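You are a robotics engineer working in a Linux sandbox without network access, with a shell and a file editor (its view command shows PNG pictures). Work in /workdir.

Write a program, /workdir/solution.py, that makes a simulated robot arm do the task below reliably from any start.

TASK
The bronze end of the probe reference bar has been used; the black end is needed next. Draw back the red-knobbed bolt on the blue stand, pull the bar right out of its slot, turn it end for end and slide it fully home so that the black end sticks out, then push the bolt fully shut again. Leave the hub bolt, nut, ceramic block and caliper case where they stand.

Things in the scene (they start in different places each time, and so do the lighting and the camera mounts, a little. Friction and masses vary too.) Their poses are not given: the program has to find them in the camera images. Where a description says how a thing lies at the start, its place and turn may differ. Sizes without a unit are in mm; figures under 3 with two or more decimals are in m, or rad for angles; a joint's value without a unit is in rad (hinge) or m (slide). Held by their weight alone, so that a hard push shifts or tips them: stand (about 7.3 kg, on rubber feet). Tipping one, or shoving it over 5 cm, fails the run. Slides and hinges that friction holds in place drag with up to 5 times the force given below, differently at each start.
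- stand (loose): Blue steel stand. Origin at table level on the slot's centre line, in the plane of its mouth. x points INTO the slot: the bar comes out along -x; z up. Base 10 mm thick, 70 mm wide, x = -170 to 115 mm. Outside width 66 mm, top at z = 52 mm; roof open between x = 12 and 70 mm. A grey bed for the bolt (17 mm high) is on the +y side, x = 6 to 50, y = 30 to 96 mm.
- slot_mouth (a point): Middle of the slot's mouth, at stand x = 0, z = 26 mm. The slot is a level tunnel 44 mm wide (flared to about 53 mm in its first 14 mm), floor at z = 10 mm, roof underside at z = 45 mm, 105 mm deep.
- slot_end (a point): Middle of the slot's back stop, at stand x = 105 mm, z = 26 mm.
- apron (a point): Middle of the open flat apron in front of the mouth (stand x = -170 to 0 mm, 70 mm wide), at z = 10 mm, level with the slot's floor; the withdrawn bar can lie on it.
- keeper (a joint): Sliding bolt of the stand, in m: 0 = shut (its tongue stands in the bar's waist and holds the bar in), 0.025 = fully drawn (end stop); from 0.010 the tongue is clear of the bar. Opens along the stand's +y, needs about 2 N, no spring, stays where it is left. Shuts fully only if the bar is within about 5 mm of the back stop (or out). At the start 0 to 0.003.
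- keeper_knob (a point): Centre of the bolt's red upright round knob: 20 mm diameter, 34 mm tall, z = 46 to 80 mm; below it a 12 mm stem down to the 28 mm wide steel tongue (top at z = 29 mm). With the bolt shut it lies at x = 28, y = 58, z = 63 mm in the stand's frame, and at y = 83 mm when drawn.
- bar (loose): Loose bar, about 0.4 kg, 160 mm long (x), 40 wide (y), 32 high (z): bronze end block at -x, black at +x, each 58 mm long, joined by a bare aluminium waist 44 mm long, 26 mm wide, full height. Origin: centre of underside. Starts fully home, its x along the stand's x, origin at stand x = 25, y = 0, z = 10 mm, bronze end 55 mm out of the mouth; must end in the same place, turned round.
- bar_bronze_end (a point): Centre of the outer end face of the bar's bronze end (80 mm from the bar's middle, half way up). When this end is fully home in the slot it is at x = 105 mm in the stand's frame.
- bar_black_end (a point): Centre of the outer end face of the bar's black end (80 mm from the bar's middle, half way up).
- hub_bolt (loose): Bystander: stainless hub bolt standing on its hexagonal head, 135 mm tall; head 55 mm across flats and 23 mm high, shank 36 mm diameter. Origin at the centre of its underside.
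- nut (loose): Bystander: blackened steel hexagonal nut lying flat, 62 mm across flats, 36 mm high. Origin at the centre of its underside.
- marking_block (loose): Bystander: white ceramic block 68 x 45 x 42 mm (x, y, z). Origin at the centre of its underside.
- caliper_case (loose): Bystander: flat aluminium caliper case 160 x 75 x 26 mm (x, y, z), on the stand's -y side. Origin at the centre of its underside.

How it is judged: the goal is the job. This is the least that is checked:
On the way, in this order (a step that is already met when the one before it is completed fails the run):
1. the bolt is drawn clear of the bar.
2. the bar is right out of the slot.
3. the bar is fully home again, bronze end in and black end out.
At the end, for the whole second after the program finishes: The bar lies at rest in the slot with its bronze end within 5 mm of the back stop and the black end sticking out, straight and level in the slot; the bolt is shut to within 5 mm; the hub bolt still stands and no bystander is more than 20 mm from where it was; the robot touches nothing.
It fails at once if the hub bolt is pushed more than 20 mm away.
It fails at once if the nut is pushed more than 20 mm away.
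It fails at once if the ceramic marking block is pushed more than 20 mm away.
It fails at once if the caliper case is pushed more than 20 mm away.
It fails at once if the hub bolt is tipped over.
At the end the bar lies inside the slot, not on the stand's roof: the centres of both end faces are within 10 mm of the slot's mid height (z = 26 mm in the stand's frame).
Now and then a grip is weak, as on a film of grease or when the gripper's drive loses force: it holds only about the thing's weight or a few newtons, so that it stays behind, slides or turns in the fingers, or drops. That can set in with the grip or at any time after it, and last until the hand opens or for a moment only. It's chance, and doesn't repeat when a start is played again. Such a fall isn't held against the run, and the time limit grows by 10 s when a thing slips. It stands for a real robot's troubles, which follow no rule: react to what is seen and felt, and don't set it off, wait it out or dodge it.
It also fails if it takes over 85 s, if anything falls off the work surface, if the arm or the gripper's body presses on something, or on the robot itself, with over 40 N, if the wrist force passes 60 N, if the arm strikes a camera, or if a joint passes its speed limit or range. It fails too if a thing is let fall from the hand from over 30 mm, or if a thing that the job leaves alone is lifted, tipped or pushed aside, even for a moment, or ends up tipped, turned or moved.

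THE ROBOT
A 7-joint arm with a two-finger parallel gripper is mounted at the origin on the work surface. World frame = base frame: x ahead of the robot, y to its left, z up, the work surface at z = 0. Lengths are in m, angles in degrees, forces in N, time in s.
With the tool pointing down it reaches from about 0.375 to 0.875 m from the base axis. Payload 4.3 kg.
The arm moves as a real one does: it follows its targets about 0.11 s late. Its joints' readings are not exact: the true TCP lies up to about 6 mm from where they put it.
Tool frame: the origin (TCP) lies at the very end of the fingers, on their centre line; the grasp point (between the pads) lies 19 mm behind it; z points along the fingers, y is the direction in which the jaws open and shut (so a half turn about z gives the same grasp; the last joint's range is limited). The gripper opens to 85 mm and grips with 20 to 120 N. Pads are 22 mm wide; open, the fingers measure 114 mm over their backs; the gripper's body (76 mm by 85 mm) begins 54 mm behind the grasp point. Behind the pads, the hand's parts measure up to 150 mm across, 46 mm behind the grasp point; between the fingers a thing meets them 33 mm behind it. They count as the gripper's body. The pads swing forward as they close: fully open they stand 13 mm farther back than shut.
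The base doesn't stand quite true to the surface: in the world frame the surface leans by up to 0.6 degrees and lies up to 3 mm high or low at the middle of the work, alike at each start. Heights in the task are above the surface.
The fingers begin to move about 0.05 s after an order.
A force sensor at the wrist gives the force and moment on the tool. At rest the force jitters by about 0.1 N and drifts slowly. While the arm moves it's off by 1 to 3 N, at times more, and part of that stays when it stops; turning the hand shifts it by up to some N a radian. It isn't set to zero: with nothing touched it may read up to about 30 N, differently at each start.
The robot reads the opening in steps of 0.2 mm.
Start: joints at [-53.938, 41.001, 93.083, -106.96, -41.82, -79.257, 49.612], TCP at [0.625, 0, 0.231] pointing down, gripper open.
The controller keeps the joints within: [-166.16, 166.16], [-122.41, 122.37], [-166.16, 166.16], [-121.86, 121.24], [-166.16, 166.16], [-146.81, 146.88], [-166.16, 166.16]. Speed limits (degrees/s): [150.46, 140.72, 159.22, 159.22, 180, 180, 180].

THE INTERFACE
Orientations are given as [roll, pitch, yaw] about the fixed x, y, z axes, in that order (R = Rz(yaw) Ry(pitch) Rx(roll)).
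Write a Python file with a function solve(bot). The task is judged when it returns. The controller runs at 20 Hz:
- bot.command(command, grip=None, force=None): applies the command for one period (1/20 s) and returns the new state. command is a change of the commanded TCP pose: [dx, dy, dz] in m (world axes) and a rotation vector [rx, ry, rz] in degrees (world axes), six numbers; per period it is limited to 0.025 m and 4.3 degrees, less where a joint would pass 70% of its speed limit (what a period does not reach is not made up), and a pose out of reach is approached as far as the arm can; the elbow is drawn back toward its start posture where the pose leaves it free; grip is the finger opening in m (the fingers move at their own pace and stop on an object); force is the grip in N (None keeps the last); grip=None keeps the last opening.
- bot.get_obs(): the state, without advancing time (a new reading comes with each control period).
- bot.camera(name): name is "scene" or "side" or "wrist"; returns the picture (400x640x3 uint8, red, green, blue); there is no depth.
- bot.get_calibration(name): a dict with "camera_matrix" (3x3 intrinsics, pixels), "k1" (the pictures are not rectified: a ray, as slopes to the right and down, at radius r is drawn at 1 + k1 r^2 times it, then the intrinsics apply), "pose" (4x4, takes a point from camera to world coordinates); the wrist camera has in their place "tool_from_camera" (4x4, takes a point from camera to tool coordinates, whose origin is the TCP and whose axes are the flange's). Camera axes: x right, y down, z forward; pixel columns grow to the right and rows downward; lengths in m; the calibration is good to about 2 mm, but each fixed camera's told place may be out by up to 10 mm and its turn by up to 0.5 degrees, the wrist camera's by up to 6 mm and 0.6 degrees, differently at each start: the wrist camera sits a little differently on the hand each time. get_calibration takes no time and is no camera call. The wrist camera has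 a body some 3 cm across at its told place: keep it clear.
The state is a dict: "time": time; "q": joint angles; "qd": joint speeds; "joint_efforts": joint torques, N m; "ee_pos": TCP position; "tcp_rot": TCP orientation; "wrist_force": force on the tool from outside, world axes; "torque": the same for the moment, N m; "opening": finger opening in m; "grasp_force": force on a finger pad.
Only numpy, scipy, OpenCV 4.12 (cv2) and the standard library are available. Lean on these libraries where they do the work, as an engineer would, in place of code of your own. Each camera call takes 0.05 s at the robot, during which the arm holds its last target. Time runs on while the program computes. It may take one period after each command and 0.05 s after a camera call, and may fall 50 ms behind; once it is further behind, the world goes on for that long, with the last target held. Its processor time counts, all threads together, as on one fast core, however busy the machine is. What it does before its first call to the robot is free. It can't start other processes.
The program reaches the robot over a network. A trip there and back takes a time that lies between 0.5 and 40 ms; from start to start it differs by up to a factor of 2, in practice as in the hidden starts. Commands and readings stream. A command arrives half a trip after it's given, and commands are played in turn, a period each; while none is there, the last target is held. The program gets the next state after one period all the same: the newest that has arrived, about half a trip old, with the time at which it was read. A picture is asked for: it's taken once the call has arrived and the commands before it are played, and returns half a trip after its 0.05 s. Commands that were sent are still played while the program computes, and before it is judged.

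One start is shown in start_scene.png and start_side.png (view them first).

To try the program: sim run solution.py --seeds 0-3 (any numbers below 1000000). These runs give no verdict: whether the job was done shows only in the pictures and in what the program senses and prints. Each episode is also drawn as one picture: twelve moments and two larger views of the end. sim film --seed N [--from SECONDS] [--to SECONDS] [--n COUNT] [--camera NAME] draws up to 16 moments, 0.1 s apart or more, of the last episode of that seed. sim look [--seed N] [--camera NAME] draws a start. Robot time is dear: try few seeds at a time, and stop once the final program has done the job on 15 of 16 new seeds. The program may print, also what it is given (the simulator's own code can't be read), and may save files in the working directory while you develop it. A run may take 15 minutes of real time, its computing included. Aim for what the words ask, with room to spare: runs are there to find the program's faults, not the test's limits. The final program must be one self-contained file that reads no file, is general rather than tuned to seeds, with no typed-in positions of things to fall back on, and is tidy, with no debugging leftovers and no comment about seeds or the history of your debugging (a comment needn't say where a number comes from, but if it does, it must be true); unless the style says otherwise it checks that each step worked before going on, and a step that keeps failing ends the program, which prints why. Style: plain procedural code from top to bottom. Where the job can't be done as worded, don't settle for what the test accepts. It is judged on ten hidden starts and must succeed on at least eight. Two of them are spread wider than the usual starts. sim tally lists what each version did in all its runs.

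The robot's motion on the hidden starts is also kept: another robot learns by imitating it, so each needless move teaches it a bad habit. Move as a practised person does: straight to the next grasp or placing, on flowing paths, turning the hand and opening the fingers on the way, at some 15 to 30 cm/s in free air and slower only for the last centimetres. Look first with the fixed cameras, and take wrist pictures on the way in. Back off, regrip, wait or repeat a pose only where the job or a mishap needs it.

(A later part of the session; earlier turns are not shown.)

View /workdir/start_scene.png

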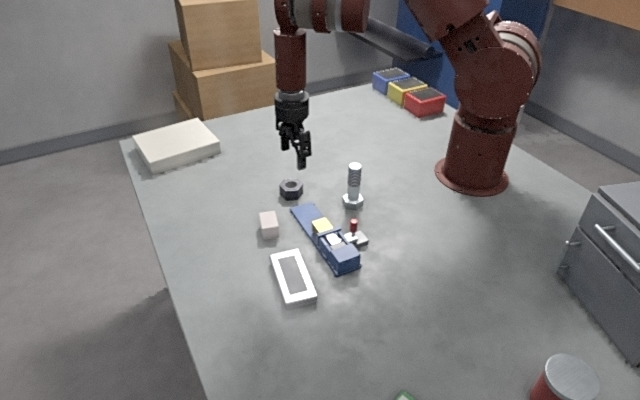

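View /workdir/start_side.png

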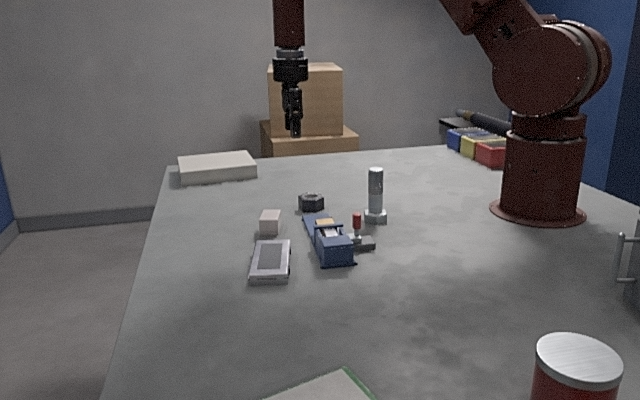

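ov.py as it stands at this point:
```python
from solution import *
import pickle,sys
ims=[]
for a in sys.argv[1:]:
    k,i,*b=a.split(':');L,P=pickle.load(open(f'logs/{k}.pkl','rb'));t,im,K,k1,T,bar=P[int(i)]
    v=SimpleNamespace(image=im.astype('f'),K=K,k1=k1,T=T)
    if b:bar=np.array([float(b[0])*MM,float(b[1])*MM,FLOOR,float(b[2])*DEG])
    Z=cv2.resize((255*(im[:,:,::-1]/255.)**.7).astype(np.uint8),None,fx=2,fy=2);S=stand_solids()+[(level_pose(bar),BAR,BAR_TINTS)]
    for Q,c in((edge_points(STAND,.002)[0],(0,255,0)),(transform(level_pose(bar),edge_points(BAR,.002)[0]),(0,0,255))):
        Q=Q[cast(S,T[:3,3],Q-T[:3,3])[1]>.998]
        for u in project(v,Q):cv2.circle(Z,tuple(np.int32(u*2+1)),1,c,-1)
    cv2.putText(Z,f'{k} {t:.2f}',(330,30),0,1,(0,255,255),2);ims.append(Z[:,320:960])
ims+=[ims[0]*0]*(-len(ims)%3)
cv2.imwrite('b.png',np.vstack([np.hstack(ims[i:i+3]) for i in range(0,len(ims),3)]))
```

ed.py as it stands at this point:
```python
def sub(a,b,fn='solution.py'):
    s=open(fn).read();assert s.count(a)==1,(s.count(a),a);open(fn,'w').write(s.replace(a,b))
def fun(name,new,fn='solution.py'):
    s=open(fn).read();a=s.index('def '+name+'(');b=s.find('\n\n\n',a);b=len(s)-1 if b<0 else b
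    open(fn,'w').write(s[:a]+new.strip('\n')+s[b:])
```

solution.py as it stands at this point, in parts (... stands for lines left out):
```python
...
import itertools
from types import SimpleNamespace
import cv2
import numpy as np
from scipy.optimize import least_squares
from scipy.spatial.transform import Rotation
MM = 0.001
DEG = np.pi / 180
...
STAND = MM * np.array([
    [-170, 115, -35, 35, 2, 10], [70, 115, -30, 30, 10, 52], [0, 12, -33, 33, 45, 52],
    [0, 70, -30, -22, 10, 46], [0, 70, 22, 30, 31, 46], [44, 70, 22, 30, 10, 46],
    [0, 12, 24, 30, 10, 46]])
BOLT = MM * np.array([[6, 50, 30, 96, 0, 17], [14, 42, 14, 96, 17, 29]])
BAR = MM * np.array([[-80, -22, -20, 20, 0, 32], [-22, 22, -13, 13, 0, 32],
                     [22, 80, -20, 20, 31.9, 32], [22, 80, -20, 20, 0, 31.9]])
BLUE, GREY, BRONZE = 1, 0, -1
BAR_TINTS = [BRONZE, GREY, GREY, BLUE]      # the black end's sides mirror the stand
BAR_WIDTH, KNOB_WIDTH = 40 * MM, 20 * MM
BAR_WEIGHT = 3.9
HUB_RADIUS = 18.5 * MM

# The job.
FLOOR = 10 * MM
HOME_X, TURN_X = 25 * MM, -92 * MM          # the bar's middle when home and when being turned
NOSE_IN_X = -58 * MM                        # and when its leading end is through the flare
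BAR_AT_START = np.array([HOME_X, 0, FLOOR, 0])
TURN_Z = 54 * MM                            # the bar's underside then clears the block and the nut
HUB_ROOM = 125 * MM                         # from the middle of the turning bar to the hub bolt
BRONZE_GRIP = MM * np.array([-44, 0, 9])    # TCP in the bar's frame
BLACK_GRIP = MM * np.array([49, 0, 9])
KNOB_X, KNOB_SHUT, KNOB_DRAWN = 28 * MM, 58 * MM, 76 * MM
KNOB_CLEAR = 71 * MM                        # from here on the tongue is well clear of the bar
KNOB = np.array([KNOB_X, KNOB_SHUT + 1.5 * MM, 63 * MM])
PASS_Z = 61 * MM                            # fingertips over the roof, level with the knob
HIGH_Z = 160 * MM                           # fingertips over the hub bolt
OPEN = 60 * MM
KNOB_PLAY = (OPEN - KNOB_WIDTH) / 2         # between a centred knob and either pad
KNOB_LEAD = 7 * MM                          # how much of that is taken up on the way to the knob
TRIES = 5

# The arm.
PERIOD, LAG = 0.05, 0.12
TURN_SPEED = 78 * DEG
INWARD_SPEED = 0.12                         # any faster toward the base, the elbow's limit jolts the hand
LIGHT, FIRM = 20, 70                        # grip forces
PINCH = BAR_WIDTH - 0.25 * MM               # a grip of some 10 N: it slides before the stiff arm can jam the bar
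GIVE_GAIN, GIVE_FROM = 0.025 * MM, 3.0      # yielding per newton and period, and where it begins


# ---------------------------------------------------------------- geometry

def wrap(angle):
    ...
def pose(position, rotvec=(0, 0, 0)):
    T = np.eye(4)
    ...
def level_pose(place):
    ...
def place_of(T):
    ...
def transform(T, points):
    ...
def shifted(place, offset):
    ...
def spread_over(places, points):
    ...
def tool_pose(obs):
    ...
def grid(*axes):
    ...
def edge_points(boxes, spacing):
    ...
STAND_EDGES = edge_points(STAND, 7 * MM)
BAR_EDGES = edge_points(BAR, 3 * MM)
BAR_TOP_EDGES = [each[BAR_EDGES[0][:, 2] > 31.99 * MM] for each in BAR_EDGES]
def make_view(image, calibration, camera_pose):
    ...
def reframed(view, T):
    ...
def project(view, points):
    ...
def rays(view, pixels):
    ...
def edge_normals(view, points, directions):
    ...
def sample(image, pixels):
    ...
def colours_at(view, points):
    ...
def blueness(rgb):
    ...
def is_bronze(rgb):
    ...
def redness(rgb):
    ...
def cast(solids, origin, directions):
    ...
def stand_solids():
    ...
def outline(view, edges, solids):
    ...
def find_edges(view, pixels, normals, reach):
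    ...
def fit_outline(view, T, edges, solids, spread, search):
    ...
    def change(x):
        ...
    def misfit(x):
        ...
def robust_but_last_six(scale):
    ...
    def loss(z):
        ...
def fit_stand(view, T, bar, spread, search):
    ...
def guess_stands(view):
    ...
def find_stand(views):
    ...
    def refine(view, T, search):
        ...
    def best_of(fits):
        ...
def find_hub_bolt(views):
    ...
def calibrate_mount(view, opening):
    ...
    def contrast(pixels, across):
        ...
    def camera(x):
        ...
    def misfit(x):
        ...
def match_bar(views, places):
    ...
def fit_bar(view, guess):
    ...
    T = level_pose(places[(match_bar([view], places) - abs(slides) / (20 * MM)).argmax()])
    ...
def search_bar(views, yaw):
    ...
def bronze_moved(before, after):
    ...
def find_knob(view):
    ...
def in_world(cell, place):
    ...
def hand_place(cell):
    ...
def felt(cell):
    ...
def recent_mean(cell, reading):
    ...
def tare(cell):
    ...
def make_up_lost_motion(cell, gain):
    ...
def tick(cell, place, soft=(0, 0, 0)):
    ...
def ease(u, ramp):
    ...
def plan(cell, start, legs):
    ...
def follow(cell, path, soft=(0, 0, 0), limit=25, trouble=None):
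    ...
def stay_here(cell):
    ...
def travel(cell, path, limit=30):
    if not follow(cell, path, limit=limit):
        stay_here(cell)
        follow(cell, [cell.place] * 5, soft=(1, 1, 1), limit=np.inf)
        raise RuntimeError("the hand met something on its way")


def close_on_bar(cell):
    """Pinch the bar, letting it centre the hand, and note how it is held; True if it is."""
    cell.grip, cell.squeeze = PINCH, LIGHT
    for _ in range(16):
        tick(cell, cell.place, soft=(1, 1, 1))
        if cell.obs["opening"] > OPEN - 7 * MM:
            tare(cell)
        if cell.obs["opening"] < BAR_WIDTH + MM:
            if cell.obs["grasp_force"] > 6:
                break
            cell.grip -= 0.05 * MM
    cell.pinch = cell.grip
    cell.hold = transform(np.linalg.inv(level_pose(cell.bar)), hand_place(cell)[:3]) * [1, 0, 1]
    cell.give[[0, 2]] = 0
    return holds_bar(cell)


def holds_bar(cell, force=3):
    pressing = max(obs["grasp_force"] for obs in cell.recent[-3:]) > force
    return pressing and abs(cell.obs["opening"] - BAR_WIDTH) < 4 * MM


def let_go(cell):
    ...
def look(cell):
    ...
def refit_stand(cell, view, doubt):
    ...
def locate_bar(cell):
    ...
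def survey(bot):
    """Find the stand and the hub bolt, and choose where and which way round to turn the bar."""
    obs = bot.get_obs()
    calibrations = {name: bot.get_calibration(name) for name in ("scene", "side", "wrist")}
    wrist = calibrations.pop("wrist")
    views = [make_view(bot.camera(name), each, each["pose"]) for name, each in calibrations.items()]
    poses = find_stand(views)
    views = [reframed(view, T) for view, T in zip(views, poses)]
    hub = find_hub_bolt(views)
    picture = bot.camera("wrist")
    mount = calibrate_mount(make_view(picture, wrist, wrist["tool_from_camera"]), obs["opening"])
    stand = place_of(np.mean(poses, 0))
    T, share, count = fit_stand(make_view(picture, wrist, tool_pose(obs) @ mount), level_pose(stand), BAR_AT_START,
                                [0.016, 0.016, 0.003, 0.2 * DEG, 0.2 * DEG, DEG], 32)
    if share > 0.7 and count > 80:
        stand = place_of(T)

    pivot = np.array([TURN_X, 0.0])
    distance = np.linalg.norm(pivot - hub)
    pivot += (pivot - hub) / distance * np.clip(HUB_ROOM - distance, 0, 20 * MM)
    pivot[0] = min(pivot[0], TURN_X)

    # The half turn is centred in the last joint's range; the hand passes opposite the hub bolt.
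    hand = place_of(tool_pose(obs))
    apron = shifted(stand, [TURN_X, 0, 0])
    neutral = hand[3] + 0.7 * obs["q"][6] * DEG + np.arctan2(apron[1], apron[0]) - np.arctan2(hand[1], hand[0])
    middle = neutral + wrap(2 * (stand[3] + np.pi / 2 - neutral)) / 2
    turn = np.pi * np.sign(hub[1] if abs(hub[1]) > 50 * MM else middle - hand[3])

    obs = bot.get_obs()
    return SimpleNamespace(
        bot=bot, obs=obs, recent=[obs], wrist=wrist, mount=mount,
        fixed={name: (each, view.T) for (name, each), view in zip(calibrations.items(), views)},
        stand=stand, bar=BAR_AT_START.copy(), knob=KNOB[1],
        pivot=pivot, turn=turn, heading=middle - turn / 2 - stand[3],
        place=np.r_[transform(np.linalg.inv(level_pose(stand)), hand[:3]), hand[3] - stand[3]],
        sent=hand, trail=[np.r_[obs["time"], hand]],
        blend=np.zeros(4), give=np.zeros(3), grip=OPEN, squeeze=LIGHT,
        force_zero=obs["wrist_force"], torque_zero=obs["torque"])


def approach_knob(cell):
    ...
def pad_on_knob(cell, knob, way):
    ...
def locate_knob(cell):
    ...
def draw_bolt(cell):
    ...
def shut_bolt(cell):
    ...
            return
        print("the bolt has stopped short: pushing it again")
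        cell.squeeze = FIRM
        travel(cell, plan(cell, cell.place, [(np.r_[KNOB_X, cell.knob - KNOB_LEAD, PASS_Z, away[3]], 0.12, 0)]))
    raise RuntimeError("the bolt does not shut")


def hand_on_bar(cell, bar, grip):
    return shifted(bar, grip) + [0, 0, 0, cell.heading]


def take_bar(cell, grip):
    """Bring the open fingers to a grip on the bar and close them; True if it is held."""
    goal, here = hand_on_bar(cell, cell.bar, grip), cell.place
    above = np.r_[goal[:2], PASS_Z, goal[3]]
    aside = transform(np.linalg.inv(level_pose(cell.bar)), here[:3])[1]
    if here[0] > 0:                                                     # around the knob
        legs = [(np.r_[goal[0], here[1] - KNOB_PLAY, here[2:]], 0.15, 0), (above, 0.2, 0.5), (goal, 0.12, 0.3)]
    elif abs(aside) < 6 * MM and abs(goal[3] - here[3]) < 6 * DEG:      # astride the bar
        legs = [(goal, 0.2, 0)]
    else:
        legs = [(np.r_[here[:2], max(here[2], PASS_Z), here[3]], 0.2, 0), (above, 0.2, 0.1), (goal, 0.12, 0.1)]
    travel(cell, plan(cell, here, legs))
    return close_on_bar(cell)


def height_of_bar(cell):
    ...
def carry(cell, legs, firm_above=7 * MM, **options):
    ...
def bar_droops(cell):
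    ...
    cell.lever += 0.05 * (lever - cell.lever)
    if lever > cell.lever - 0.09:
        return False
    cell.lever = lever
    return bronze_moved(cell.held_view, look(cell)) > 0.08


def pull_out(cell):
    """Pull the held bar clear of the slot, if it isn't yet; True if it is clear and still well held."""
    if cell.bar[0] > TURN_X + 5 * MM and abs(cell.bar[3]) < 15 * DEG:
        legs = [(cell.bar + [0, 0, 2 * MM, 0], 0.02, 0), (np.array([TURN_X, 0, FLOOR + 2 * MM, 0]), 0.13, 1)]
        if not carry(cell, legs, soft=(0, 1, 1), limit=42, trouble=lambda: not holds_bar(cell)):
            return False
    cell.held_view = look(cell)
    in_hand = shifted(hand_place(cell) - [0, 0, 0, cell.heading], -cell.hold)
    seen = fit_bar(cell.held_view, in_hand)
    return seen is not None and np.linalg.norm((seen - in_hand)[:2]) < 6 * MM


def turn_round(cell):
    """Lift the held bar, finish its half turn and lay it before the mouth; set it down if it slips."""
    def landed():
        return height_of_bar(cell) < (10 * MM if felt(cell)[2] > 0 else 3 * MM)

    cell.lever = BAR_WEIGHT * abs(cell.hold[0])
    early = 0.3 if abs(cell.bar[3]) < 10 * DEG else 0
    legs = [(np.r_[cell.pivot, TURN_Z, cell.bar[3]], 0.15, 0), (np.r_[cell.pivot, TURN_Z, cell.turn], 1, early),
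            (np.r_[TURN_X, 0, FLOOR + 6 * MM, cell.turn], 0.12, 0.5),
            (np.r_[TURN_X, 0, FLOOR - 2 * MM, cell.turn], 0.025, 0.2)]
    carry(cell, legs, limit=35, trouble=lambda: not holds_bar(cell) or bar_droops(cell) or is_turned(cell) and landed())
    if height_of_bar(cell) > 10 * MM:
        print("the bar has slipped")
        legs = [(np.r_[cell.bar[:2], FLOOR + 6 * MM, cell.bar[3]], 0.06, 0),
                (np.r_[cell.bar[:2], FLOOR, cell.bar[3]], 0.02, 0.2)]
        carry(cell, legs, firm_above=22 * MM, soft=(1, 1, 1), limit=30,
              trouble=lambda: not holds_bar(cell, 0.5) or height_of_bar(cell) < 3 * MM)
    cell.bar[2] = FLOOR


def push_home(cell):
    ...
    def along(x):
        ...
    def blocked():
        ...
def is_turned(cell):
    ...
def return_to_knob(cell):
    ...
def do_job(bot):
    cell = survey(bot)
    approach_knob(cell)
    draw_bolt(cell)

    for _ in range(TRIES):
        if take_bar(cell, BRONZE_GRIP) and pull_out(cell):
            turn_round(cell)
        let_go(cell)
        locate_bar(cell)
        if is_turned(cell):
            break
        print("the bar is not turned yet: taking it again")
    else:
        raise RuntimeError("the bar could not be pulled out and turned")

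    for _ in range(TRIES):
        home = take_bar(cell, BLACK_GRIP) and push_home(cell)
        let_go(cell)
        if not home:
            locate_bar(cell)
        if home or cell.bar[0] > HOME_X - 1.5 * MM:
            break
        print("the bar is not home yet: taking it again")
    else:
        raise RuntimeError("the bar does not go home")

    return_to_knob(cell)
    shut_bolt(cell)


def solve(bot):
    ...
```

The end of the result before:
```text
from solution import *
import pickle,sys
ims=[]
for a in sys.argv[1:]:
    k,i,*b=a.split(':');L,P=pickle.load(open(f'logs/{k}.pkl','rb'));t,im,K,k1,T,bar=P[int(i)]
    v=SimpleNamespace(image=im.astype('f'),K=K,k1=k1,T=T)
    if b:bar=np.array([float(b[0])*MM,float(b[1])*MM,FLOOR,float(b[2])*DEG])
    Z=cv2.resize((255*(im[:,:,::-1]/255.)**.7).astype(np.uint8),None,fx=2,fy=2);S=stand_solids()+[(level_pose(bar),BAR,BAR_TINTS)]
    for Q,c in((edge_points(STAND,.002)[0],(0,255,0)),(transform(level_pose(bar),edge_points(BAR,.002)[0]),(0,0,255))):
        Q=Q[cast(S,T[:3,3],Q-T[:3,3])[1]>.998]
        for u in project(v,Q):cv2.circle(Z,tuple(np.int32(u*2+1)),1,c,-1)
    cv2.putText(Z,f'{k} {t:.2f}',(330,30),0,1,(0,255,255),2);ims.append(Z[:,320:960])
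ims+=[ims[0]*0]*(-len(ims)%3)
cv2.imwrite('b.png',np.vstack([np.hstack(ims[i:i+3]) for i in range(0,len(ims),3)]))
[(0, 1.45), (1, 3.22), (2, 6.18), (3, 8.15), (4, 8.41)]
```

```bash
cd /workdir; ls d | head -5; python3 - <<'E'
import pickle,numpy as np
np.set_printoptions(precision=1,suppress=True,linewidth=200)
L,P=pickle.load(open('logs/19.pkl','rb'))
for p in P:
    o=min(L,key=lambda o:abs(o['time']-p[0]));print(p[4][:3,3]*1e3,o['hand']*[1e3,1e3,1e3,57.3])
E
python3 ov.py 19:2 19:3 19:4:-95.1:-47.7:106.5
```

View /workdir/b.png

```text
s0.pkl
s1.pkl
s10.pkl
s11.pkl
s12.pkl
[-44.7  31.  315.5] [  24.9   50.7  168.6 -169.2]
[-44.  108.6 200.2] [  26.    97.5   60.8 -179.9]
[-205.3   10.9  157.4] [-134.2   -4.1   18.8 -179.9]
[ -76.9 -122.9  202.8] [-76.7 -49.5  63.6 -70.1]
[ -59.6 -119.3  202.3] [-74.3 -48.6  63.  -68.4]
```

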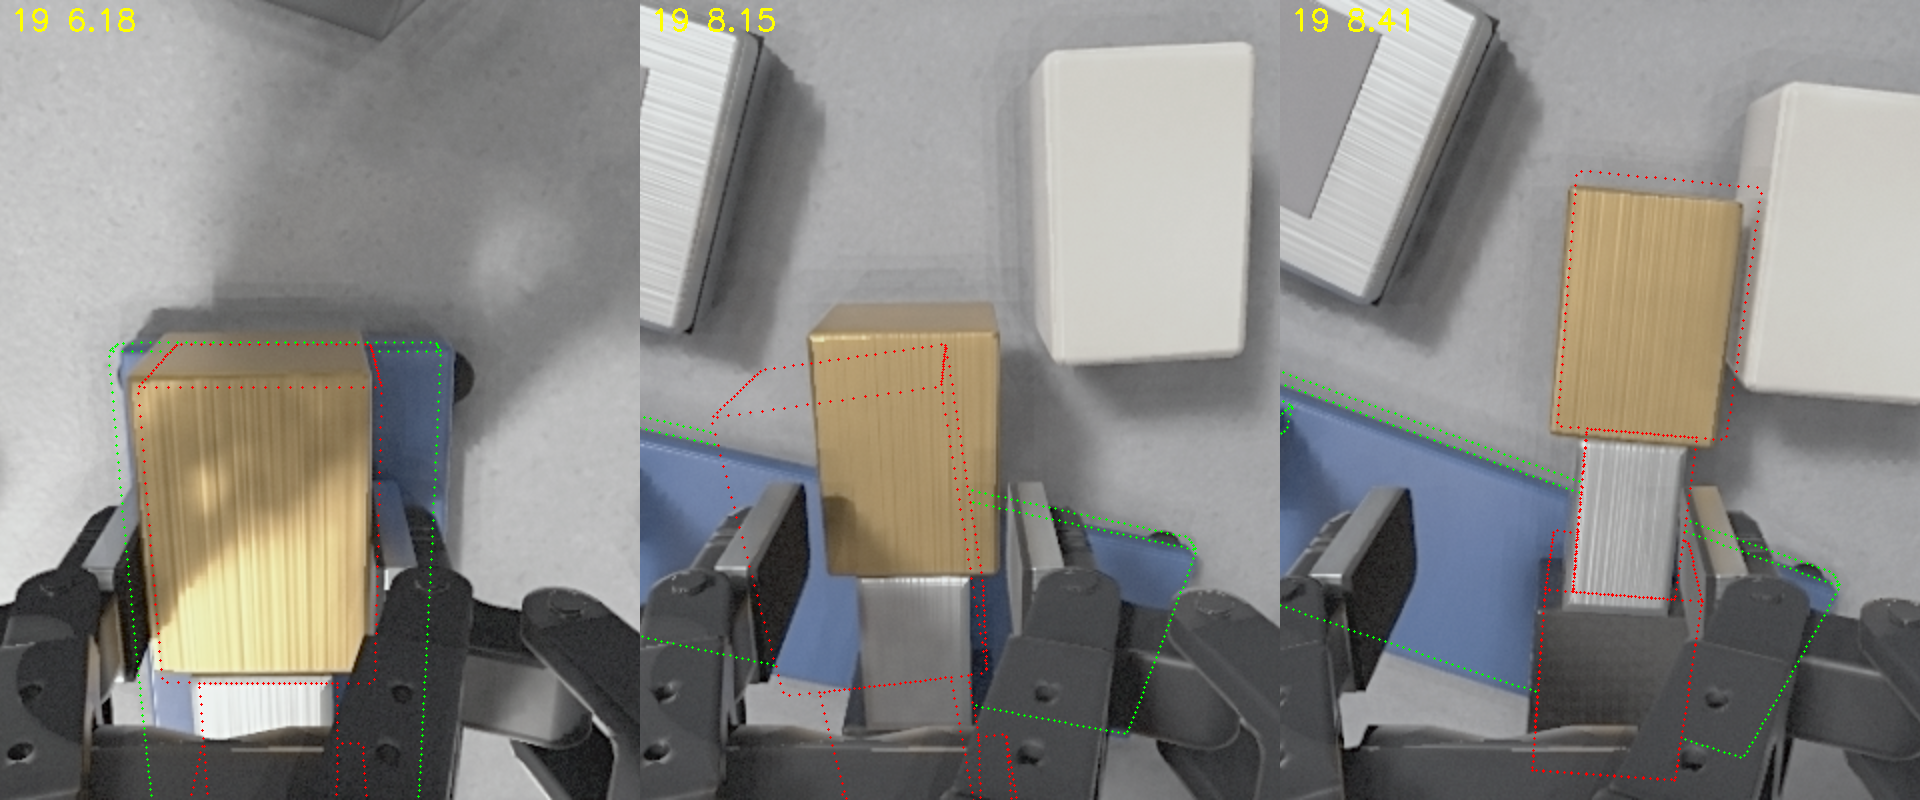

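```bash
cd /workdir; cat > e.py <<'E'
from ed import *
sub("BAR_WIDTH, KNOB_WIDTH = 40 * MM, 20 * MM","KNOB_WIDTH = 20 * MM")
sub('''BRONZE_GRIP = MM * np.array([-44, 0, 9])    # TCP in the bar's frame
BLACK_GRIP = MM * np.array([49, 0, 9])
''','''BRONZE_GRIP = (-44 * MM, 40 * MM)           # where along the bar, and its width there
WAIST_GRIP = (0, 26 * MM)
BLACK_GRIP = (49 * MM, 40 * MM)
GRIP_Z = 9 * MM                             # fingertips over the bar's underside
''')
sub("PINCH = BAR_WIDTH - 0.25 * MM               # a grip of some 10 N: it slides before the stiff arm can jam the bar",
    "PINCH = 0.25 * MM                           # a bite of some 10 N: it slides before the stiff arm can jam the bar")
sub('''def close_on_bar(cell):''','''def close_on_bar(cell, width):''')
sub("    cell.grip, cell.squeeze = PINCH, LIGHT\n    for _ in range(16):","    cell.width, cell.grip, cell.squeeze = width, width - PINCH, LIGHT\n    for _ in range(18):")
sub('if cell.obs["opening"] < BAR_WIDTH + MM:','if cell.obs["opening"] < width + MM:')
sub('abs(cell.obs["opening"] - BAR_WIDTH) < 4 * MM','abs(cell.obs["opening"] - cell.width) < 4 * MM')
sub('''def hand_on_bar(cell, bar, grip):
    return shifted(bar, grip) + [0, 0, 0, cell.heading]''','''def hand_on_bar(cell, bar, offset):
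    return shifted(bar, offset) + [0, 0, 0, cell.heading]''')
sub('''def take_bar(cell, grip):
    """Bring the open fingers to a grip on the bar and close them; True if it is held."""
    goal, here = hand_on_bar(cell, cell.bar, grip), cell.place''','''def take_bar(cell, along, width):
    """Bring the open fingers to a spot along the bar and close them; True if it is held."""
    goal, here = hand_on_bar(cell, cell.bar, [along, 0, GRIP_Z]), cell.place''')
sub("return close_on_bar(cell)","return close_on_bar(cell, width)")
fun('pull_out','''
def pull_out(cell):
    """Pull the held bar clear of the slot; True if a picture shows that it has come along."""
    legs = [(cell.bar + [0, 0, 2 * MM, 0], 0.02, 0), (np.array([TURN_X, 0, FLOOR + 2 * MM, 0]), 0.13, 1)]
    if not carry(cell, legs, soft=(0, 1, 1), limit=42, trouble=lambda: not holds_bar(cell)):
        return False
    cell.held_view = look(cell)
    in_hand = shifted(hand_place(cell) - [0, 0, 0, cell.heading], -cell.hold)
    seen = fit_bar(cell.held_view, in_hand)
    return seen is not None and np.linalg.norm((seen - in_hand)[:2]) < 6 * MM
''')
fun('turn_round','''
def turn_round(cell, by_the_end):
    """Lift the held bar, finish its half turn and lay it before the mouth; set it down if it slips."""
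    def over():
        landed = is_turned(cell) and height_of_bar(cell) < (10 * MM if felt(cell)[2] > 0 else 3 * MM)
        return landed or not holds_bar(cell) or (by_the_end and bar_droops(cell))

    cell.lever = BAR_WEIGHT * abs(cell.hold[0])
    legs = [(np.r_[cell.pivot, TURN_Z, cell.bar[3]], 0.15, 0),
            (np.r_[cell.pivot, TURN_Z, cell.turn], 1, 0.3 if by_the_end else 0),
            (np.r_[TURN_X, 0, FLOOR + 6 * MM, cell.turn], 0.12, 0.5),
            (np.r_[TURN_X, 0, FLOOR - 2 * MM, cell.turn], 0.025, 0.2)]
    carry(cell, legs, firm_above=7 * MM if by_the_end else DOUBTFUL_Z, limit=35, trouble=over)
    if height_of_bar(cell) > 10 * MM:
        print("the bar has slipped")
        legs = [(np.r_[cell.bar[:2], FLOOR + 6 * MM, cell.bar[3]], 0.06, 0),
                (np.r_[cell.bar[:2], FLOOR, cell.bar[3]], 0.02, 0.2)]
        carry(cell, legs, firm_above=DOUBTFUL_Z, soft=(1, 1, 1), limit=30,
              trouble=lambda: not holds_bar(cell, 0.5) or height_of_bar(cell) < 3 * MM)
    cell.bar[2] = FLOOR
''')
sub("OPEN = 60 * MM\n","DOUBTFUL_Z = 22 * MM                        # how much sooner than expected a slipped bar may land\nOPEN = 60 * MM\n")
sub('''        if take_bar(cell, BRONZE_GRIP) and pull_out(cell):
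            turn_round(cell)
''','''        if cell.bar[0] > TURN_X + 5 * MM and abs(cell.bar[3]) < 15 * DEG:
            if take_bar(cell, *BRONZE_GRIP) and pull_out(cell):
                turn_round(cell, by_the_end=True)
        elif take_bar(cell, *WAIST_GRIP):                               # lying in the open after a slip
            turn_round(cell, by_the_end=False)
''')
sub("take_bar(cell, BLACK_GRIP)","take_bar(cell, *BLACK_GRIP)")
E
python3 e.py; grep -n "BAR_WIDTH" solution.py; (cat solution.py wrap.txt; echo "TODO=[('turn',100,.042),('push',-.01,.0403)]"; cat inj.txt) > dev.py; sim run dev.py --seeds 2-3 | grep -v drawn
```

```text
seed 2: ran (22.52 s, 0.08 s of it while the program computed)
  peaks (forces smoothed over 0.04 s; joint_speed as a share of its limit): {'wrist_N': 26.65, 'joint_speed': 0.4}
  printed:
    stand [646.1  53.6  -0.   62.9] pivot [-92.   0.] turn -180 yaw0 63
    2.99 find_knob 75.8 hand [26.9 97.2 63.1  0.7] F [-6.3 -9.   7.5] open 59.9 4N
    4.59 close_on_bar True hand [-20.1   0.4  17.3  -0. ] F [-0.6  0.3 -2.3] open 40.0 9N
    5.96 fit_bar [-94.   -0.5  12.   -0.3] hand [-139.1   -0.6   19.4   -0.3] F [ 0.   0.3 -2.3] open 40.0 9N
    5.96 pull_out True hand [-139.1   -0.6   19.4   -0.3] F [ 0.   0.3 -2.3] open 40.0 9N
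    INJECT ('turn', 100, 0.042) 7.66
    7.82 droop picture True 0.083
    the bar has slipped
    7.92 turn_round None hand [ -82.    44.8   62.5 -103.7] F [-2.1 -0.4  0.6] open 42.0 0N
    8.13 fit_bar [-85.2  23.4   9.7 -95.6] hand [ -79.1   43.1   62.4 -104.3] F [-1.8 -0.3  0.6] open 59.9 0N
    the bar is not turned yet: taking it again
    9.83 close_on_bar True hand [-85.4  23.7  19.  -95.6] F [ 0.8 -0.9 -3.2] open 25.9 6N
    12.28 turn_round None hand [ -91.     0.8   22.  -179.9] F [-0.4  1.6 -3. ] open 25.7 14N
    12.59 fit_bar [ -91.1   -2.    10.1 -180. ] hand [ -89.4   -3.5   20.5 -180.1] F [-0.7  1.3  0.7] open 59.5 0N
    13.39 close_on_bar True hand [-143.    -2.5   19.6 -180.2] F [-1.9 -0.4  6.5] open 40.0 10N
    INJECT ('push', -0.01, 0.0403) 14.59
    15.79 push_home False hand [ -17.1    0.1   21.  -179.9] F [0.8 0.5 0.2] open 40.4 12N
    16.01 fit_bar [ -17.9    0.1   10.7 -179.9] hand [ -19.3    0.9   21.3 -179.9] F [ 0.7  0.5 -0. ] open 59.7 0N
    the bar is not home yet: taking it again
    16.81 close_on_bar True hand [ -73.6   -0.1   19.7 -180.3] F [ 0.8  0.1 -2.1] open 40.0 9N
    17.46 push_home True hand [ -33.     0.3   20.6 -179.7] F [-12.5  -0.1  -2.6] open 40.0 9N
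    21.23 find_knob 58.8 hand [  31.8   50.1  111.1 -180.4] F [-0.3  1.1  0.9] open 59.9 0N
    done: the bar is home with its black end out and the bolt is shut
    log 22 maxF (28, 20.61) maxqd (0.4, 11.7) q7 -11 164
seed 3: ran (23.47 s, 0.17 s of it while the program computed)
  peaks (forces smoothed over 0.04 s; joint_speed as a share of its limit): {'wrist_N': 17.52, 'joint_speed': 0.66}
  printed:
    stand [586.2 -33.3  -1.2  96.6] pivot [-92.   -7.4] turn 180 yaw0 -83
    3.23 find_knob 76.0 hand [  25.9   97.6   60.8 -179.8] F [-4.5 -5.3  0.7] open 59.9 2N
    4.83 close_on_bar True hand [ -16.6   -1.    16.8 -179.9] F [ 0.3 -0.3 -3.5] open 40.0 14N
    6.19 fit_bar [-93.7  -1.5  12.    0. ] hand [-134.3   -2.6   18.3 -180. ] F [-0.6  0.4 -2.4] open 40.0 10N
    6.19 pull_out True hand [-134.3   -2.6   18.3 -180. ] F [-0.6  0.4 -2.4] open 40.0 10N
    INJECT ('turn', 100, 0.042) 7.94
    8.16 droop picture True 0.437
    the bar has slipped
    8.21 turn_round None hand [-76.7 -49.4  63.6 -70.1] F [ 1.2  1.3 -0.4] open 42.0 0N
    8.42 fit_bar None hand [-76.1 -51.6  62.2 -68.6] F [1.  0.2 0.1] open 59.7 0N
    8.42 search_bar [-86.  -33.   10.   97.9] hand [-76.1 -51.6  62.2 -68.6] F [1.  0.2 0.1] open 59.7 0N
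    8.42 fit_bar [-85.8 -33.8   9.6  96.9] hand [-76.1 -51.6  62.2 -68.6] F [1.  0.2 0.1] open 59.7 0N
    the bar is not turned yet: taking it again
    10.37 close_on_bar True hand [-84.4 -33.9  18.3 -83. ] F [-1.6  0.8 -4.7] open 25.9 6N
    12.77 turn_round None hand [-92.4   2.6  20.9  -0.2] F [-1.2  1.4 -4.4] open 25.9 12N
    13.13 fit_bar [-93.7   1.1  10.9 179.7] hand [-92.2  -0.3  21.    0.1] F [-0.6  1.2  1. ] open 59.9 0N
    13.93 close_on_bar True hand [-144.9    0.9   19.    -0.7] F [ 2.2 -2.7 13. ] open 40.0 10N
    INJECT ('push', -0.01, 0.0403) 15.18
    16.38 push_home False hand [-16.3  -0.5  22.2   0.1] F [ 1.3 -0.  -0. ] open 40.4 12N
    16.65 fit_bar [ -11.5    0.4   11.1 -179.9] hand [-14.2   0.7  20.6  -0. ] F [ 1.3  0.1 -0.1] open 59.9 0N
    the bar is not home yet: taking it again
    17.45 close_on_bar True hand [-64.    0.6  18.5  -0.3] F [-0.9  0.1  5.6] open 40.0 8N
    18.40 push_home True hand [-26.   -0.   20.2  -0.1] F [-11.2   1.1  -2.7] open 40.0 7N
    22.16 find_knob 57.5 hand [ 28.2  47.9 111.3   0.3] F [-0.5 -0.4  1. ] open 59.9 0N
    done: the bar is home with its black end out and the bolt is shut
    log 21 maxF (18, 21.6) maxqd (0.65, 19.5) q7 -69 117
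2 run
```

```bash
cd /workdir; cat > e.py <<'E'
from ed import *
sub('''        blend=np.zeros(4), give=np.zeros(3), grip=OPEN, squeeze=LIGHT,
''','''        blend=np.zeros(4), give=np.zeros(3), grip=OPEN, squeeze=LIGHT,
        hold=None, width=None, pinch=None, lever=None, held_view=None,
''')
sub('''    """Find the stand and the hub bolt, and choose where and which way round to turn the bar."""''',
'''    """Find the stand and the hub bolt, choose where and which way to turn the bar; returns the job's state."""''')
E
python3 e.py; python3 - <<'E'
import ast,re,collections
s=open('/workdir/solution.py').read();t=ast.parse(s)
n=collections.Counter(x.id for x in ast.walk(t) if isinstance(x,ast.Name) and isinstance(x.ctx,ast.Load))
for x in t.body:
    if isinstance(x,ast.FunctionDef) and not n[x.name]:print('unused',x.name)
    if isinstance(x,ast.Assign):
        for y in ast.walk(x.targets[0]):
            if isinstance(y,ast.Name) and not n[y.id]:print('unused',y.id)
print([ (i+1,len(l)) for i,l in enumerate(s.split('\n')) if len(l)>118])
E
sed -n 1,62p solution.py; sim run solution.py --seeds 200-203
```

```text
unused solve
[]
"""Turn the probe reference bar end for end in its stand.

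Draw the bolt, pull the bar out by its bronze end, lift it over the low bystanders, turn it about
its middle, lay it on the apron, slide the hand to the black end, push it home, shut the bolt.

A "place" is [x, y, z, yaw] in the stand's frame. Units are metres, radians, newtons and seconds.
"""
import itertools
from types import SimpleNamespace

import cv2
import numpy as np
from scipy.optimize import least_squares
from scipy.spatial.transform import Rotation

MM = 0.001
DEG = np.pi / 180

# Shapes, as boxes [x0, x1, y0, y1, z0, z1].
STAND = MM * np.array([
    [-170, 115, -35, 35, 2, 10], [70, 115, -30, 30, 10, 52], [0, 12, -33, 33, 45, 52],
    [0, 70, -30, -22, 10, 46], [0, 70, 22, 30, 31, 46], [44, 70, 22, 30, 10, 46],
    [0, 12, 24, 30, 10, 46]])
BOLT = MM * np.array([[6, 50, 30, 96, 0, 17], [14, 42, 14, 96, 17, 29]])
BAR = MM * np.array([[-80, -22, -20, 20, 0, 32], [-22, 22, -13, 13, 0, 32],
                     [22, 80, -20, 20, 31.9, 32], [22, 80, -20, 20, 0, 31.9]])
BLUE, GREY, BRONZE = 1, 0, -1
BAR_TINTS = [BRONZE, GREY, GREY, BLUE]      # the black end's sides mirror the stand
KNOB_WIDTH = 20 * MM
BAR_WEIGHT = 3.9
HUB_RADIUS = 18.5 * MM

# The job.
FLOOR = 10 * MM
HOME_X, TURN_X = 25 * MM, -92 * MM          # the bar's middle when home and when being turned
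NOSE_IN_X = -58 * MM                        # and when its leading end is through the flare
BAR_AT_START = np.array([HOME_X, 0, FLOOR, 0])
TURN_Z = 54 * MM                            # the bar's underside then clears the block and the nut
HUB_ROOM = 125 * MM                         # from the middle of the turning bar to the hub bolt
BRONZE_GRIP = (-44 * MM, 40 * MM)           # where along the bar, and its width there
WAIST_GRIP = (0, 26 * MM)
BLACK_GRIP = (49 * MM, 40 * MM)
GRIP_Z = 9 * MM                             # fingertips over the bar's underside
KNOB_X, KNOB_SHUT, KNOB_DRAWN = 28 * MM, 58 * MM, 76 * MM
KNOB_CLEAR = 71 * MM                        # from here on the tongue is well clear of the bar
KNOB = np.array([KNOB_X, KNOB_SHUT + 1.5 * MM, 63 * MM])
PASS_Z = 61 * MM                            # fingertips over the roof, level with the knob
HIGH_Z = 160 * MM                           # fingertips over the hub bolt
DOUBTFUL_Z = 22 * MM                        # how much sooner than expected a slipped bar may land
OPEN = 60 * MM
KNOB_PLAY = (OPEN - KNOB_WIDTH) / 2         # between a centred knob and either pad
KNOB_LEAD = 7 * MM                          # how much of that is taken up on the way to the knob
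TRIES = 5

# The arm.
PERIOD, LAG = 0.05, 0.12
TURN_SPEED = 78 * DEG
INWARD_SPEED = 0.12                         # any faster toward the base, the elbow's limit jolts the hand
LIGHT, FIRM = 20, 70                        # grip forces
PINCH = 0.25 * MM                           # a bite of some 10 N: it slides before the stiff arm can jam the bar
GIVE_GAIN, GIVE_FROM = 0.025 * MM, 3.0      # yielding per newton and period, and where it begins

seed 200: ran (18.06 s, 0.12 s of it while the program computed)
  peaks (forces smoothed over 0.04 s; joint_speed as a share of its limit): {'wrist_N': 22.76, 'joint_speed': 0.83}
  printed:
    done: the bar is home with its black end out and the bolt is shut
seed 201: ran (18.2 s, 0.1 s of it while the program computed)
  peaks (forces smoothed over 0.04 s; joint_speed as a share of its limit): {'wrist_N': 15.83, 'joint_speed': 0.77}
  printed:
    done: the bar is home with its black end out and the bolt is shut
seed 202: ran (21.02 s, 0.07 s of it while the program computed)
  peaks (forces smoothed over 0.04 s; joint_speed as a share of its limit): {'wrist_N': 29.84, 'joint_speed': 0.8}
  printed:
    the bar has slipped
    the bar is not turned yet: taking it again
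    done: the bar is home with its black end out and the bolt is shut
seed 203: ran (18.5 s, 0.12 s of it while the program computed)
  peaks (forces smoothed over 0.04 s; joint_speed as a share of its limit): {'wrist_N': 21.82, 'joint_speed': 0.67}
  printed:
    done: the bar is home with its black end out and the bolt is shut
seed 200 drawn, picture: /workdir/pics/film_61_200.png
seed 201 drawn, picture: /workdir/pics/film_61_201.png
seed 202 drawn, picture: /workdir/pics/film_61_202.png
seed 203 drawn, picture: /workdir/pics/film_61_203.png
4 run
```

View /workdir/pics/film_61_202.png

```bash
cd /workdir; sim tally | tail -4; sim film --seed 202 --from 6.5 --to 12.5 --n 16 --camera wrist
```

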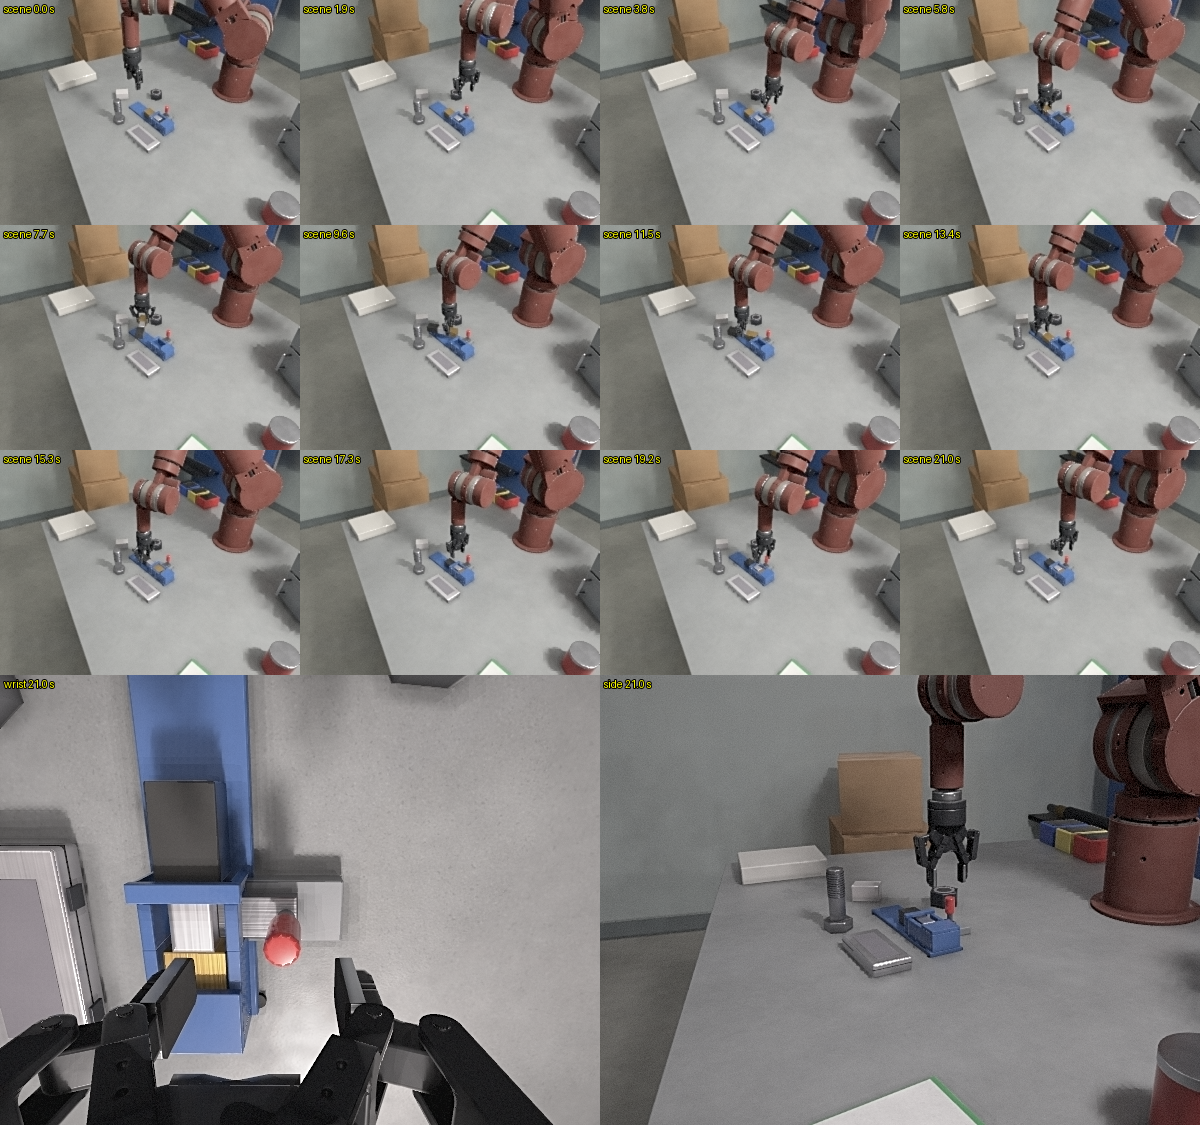

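```text
version 11, dev.py: 2 runs, on seeds 2-3; peak wrist force 71 N, highest fall 31 mm, largest shift of a thing to be left alone 1 mm
version 12, dev.py: 2 runs, on seeds 2-3; peak wrist force 89 N, highest fall 25 mm, largest shift of a thing to be left alone 0 mm
version 13, dev.py: 2 runs, on seeds 2-3; peak wrist force 27 N, highest fall 31 mm, largest shift of a thing to be left alone 0 mm
version 14, solution.py as it stands: 4 runs, on seeds 200-203; peak wrist force 30 N, highest fall 0 mm, largest shift of a thing to be left alone 0 mm
picture: /workdir/pics/part_2_202.png
```

View /workdir/pics/part_2_202.png

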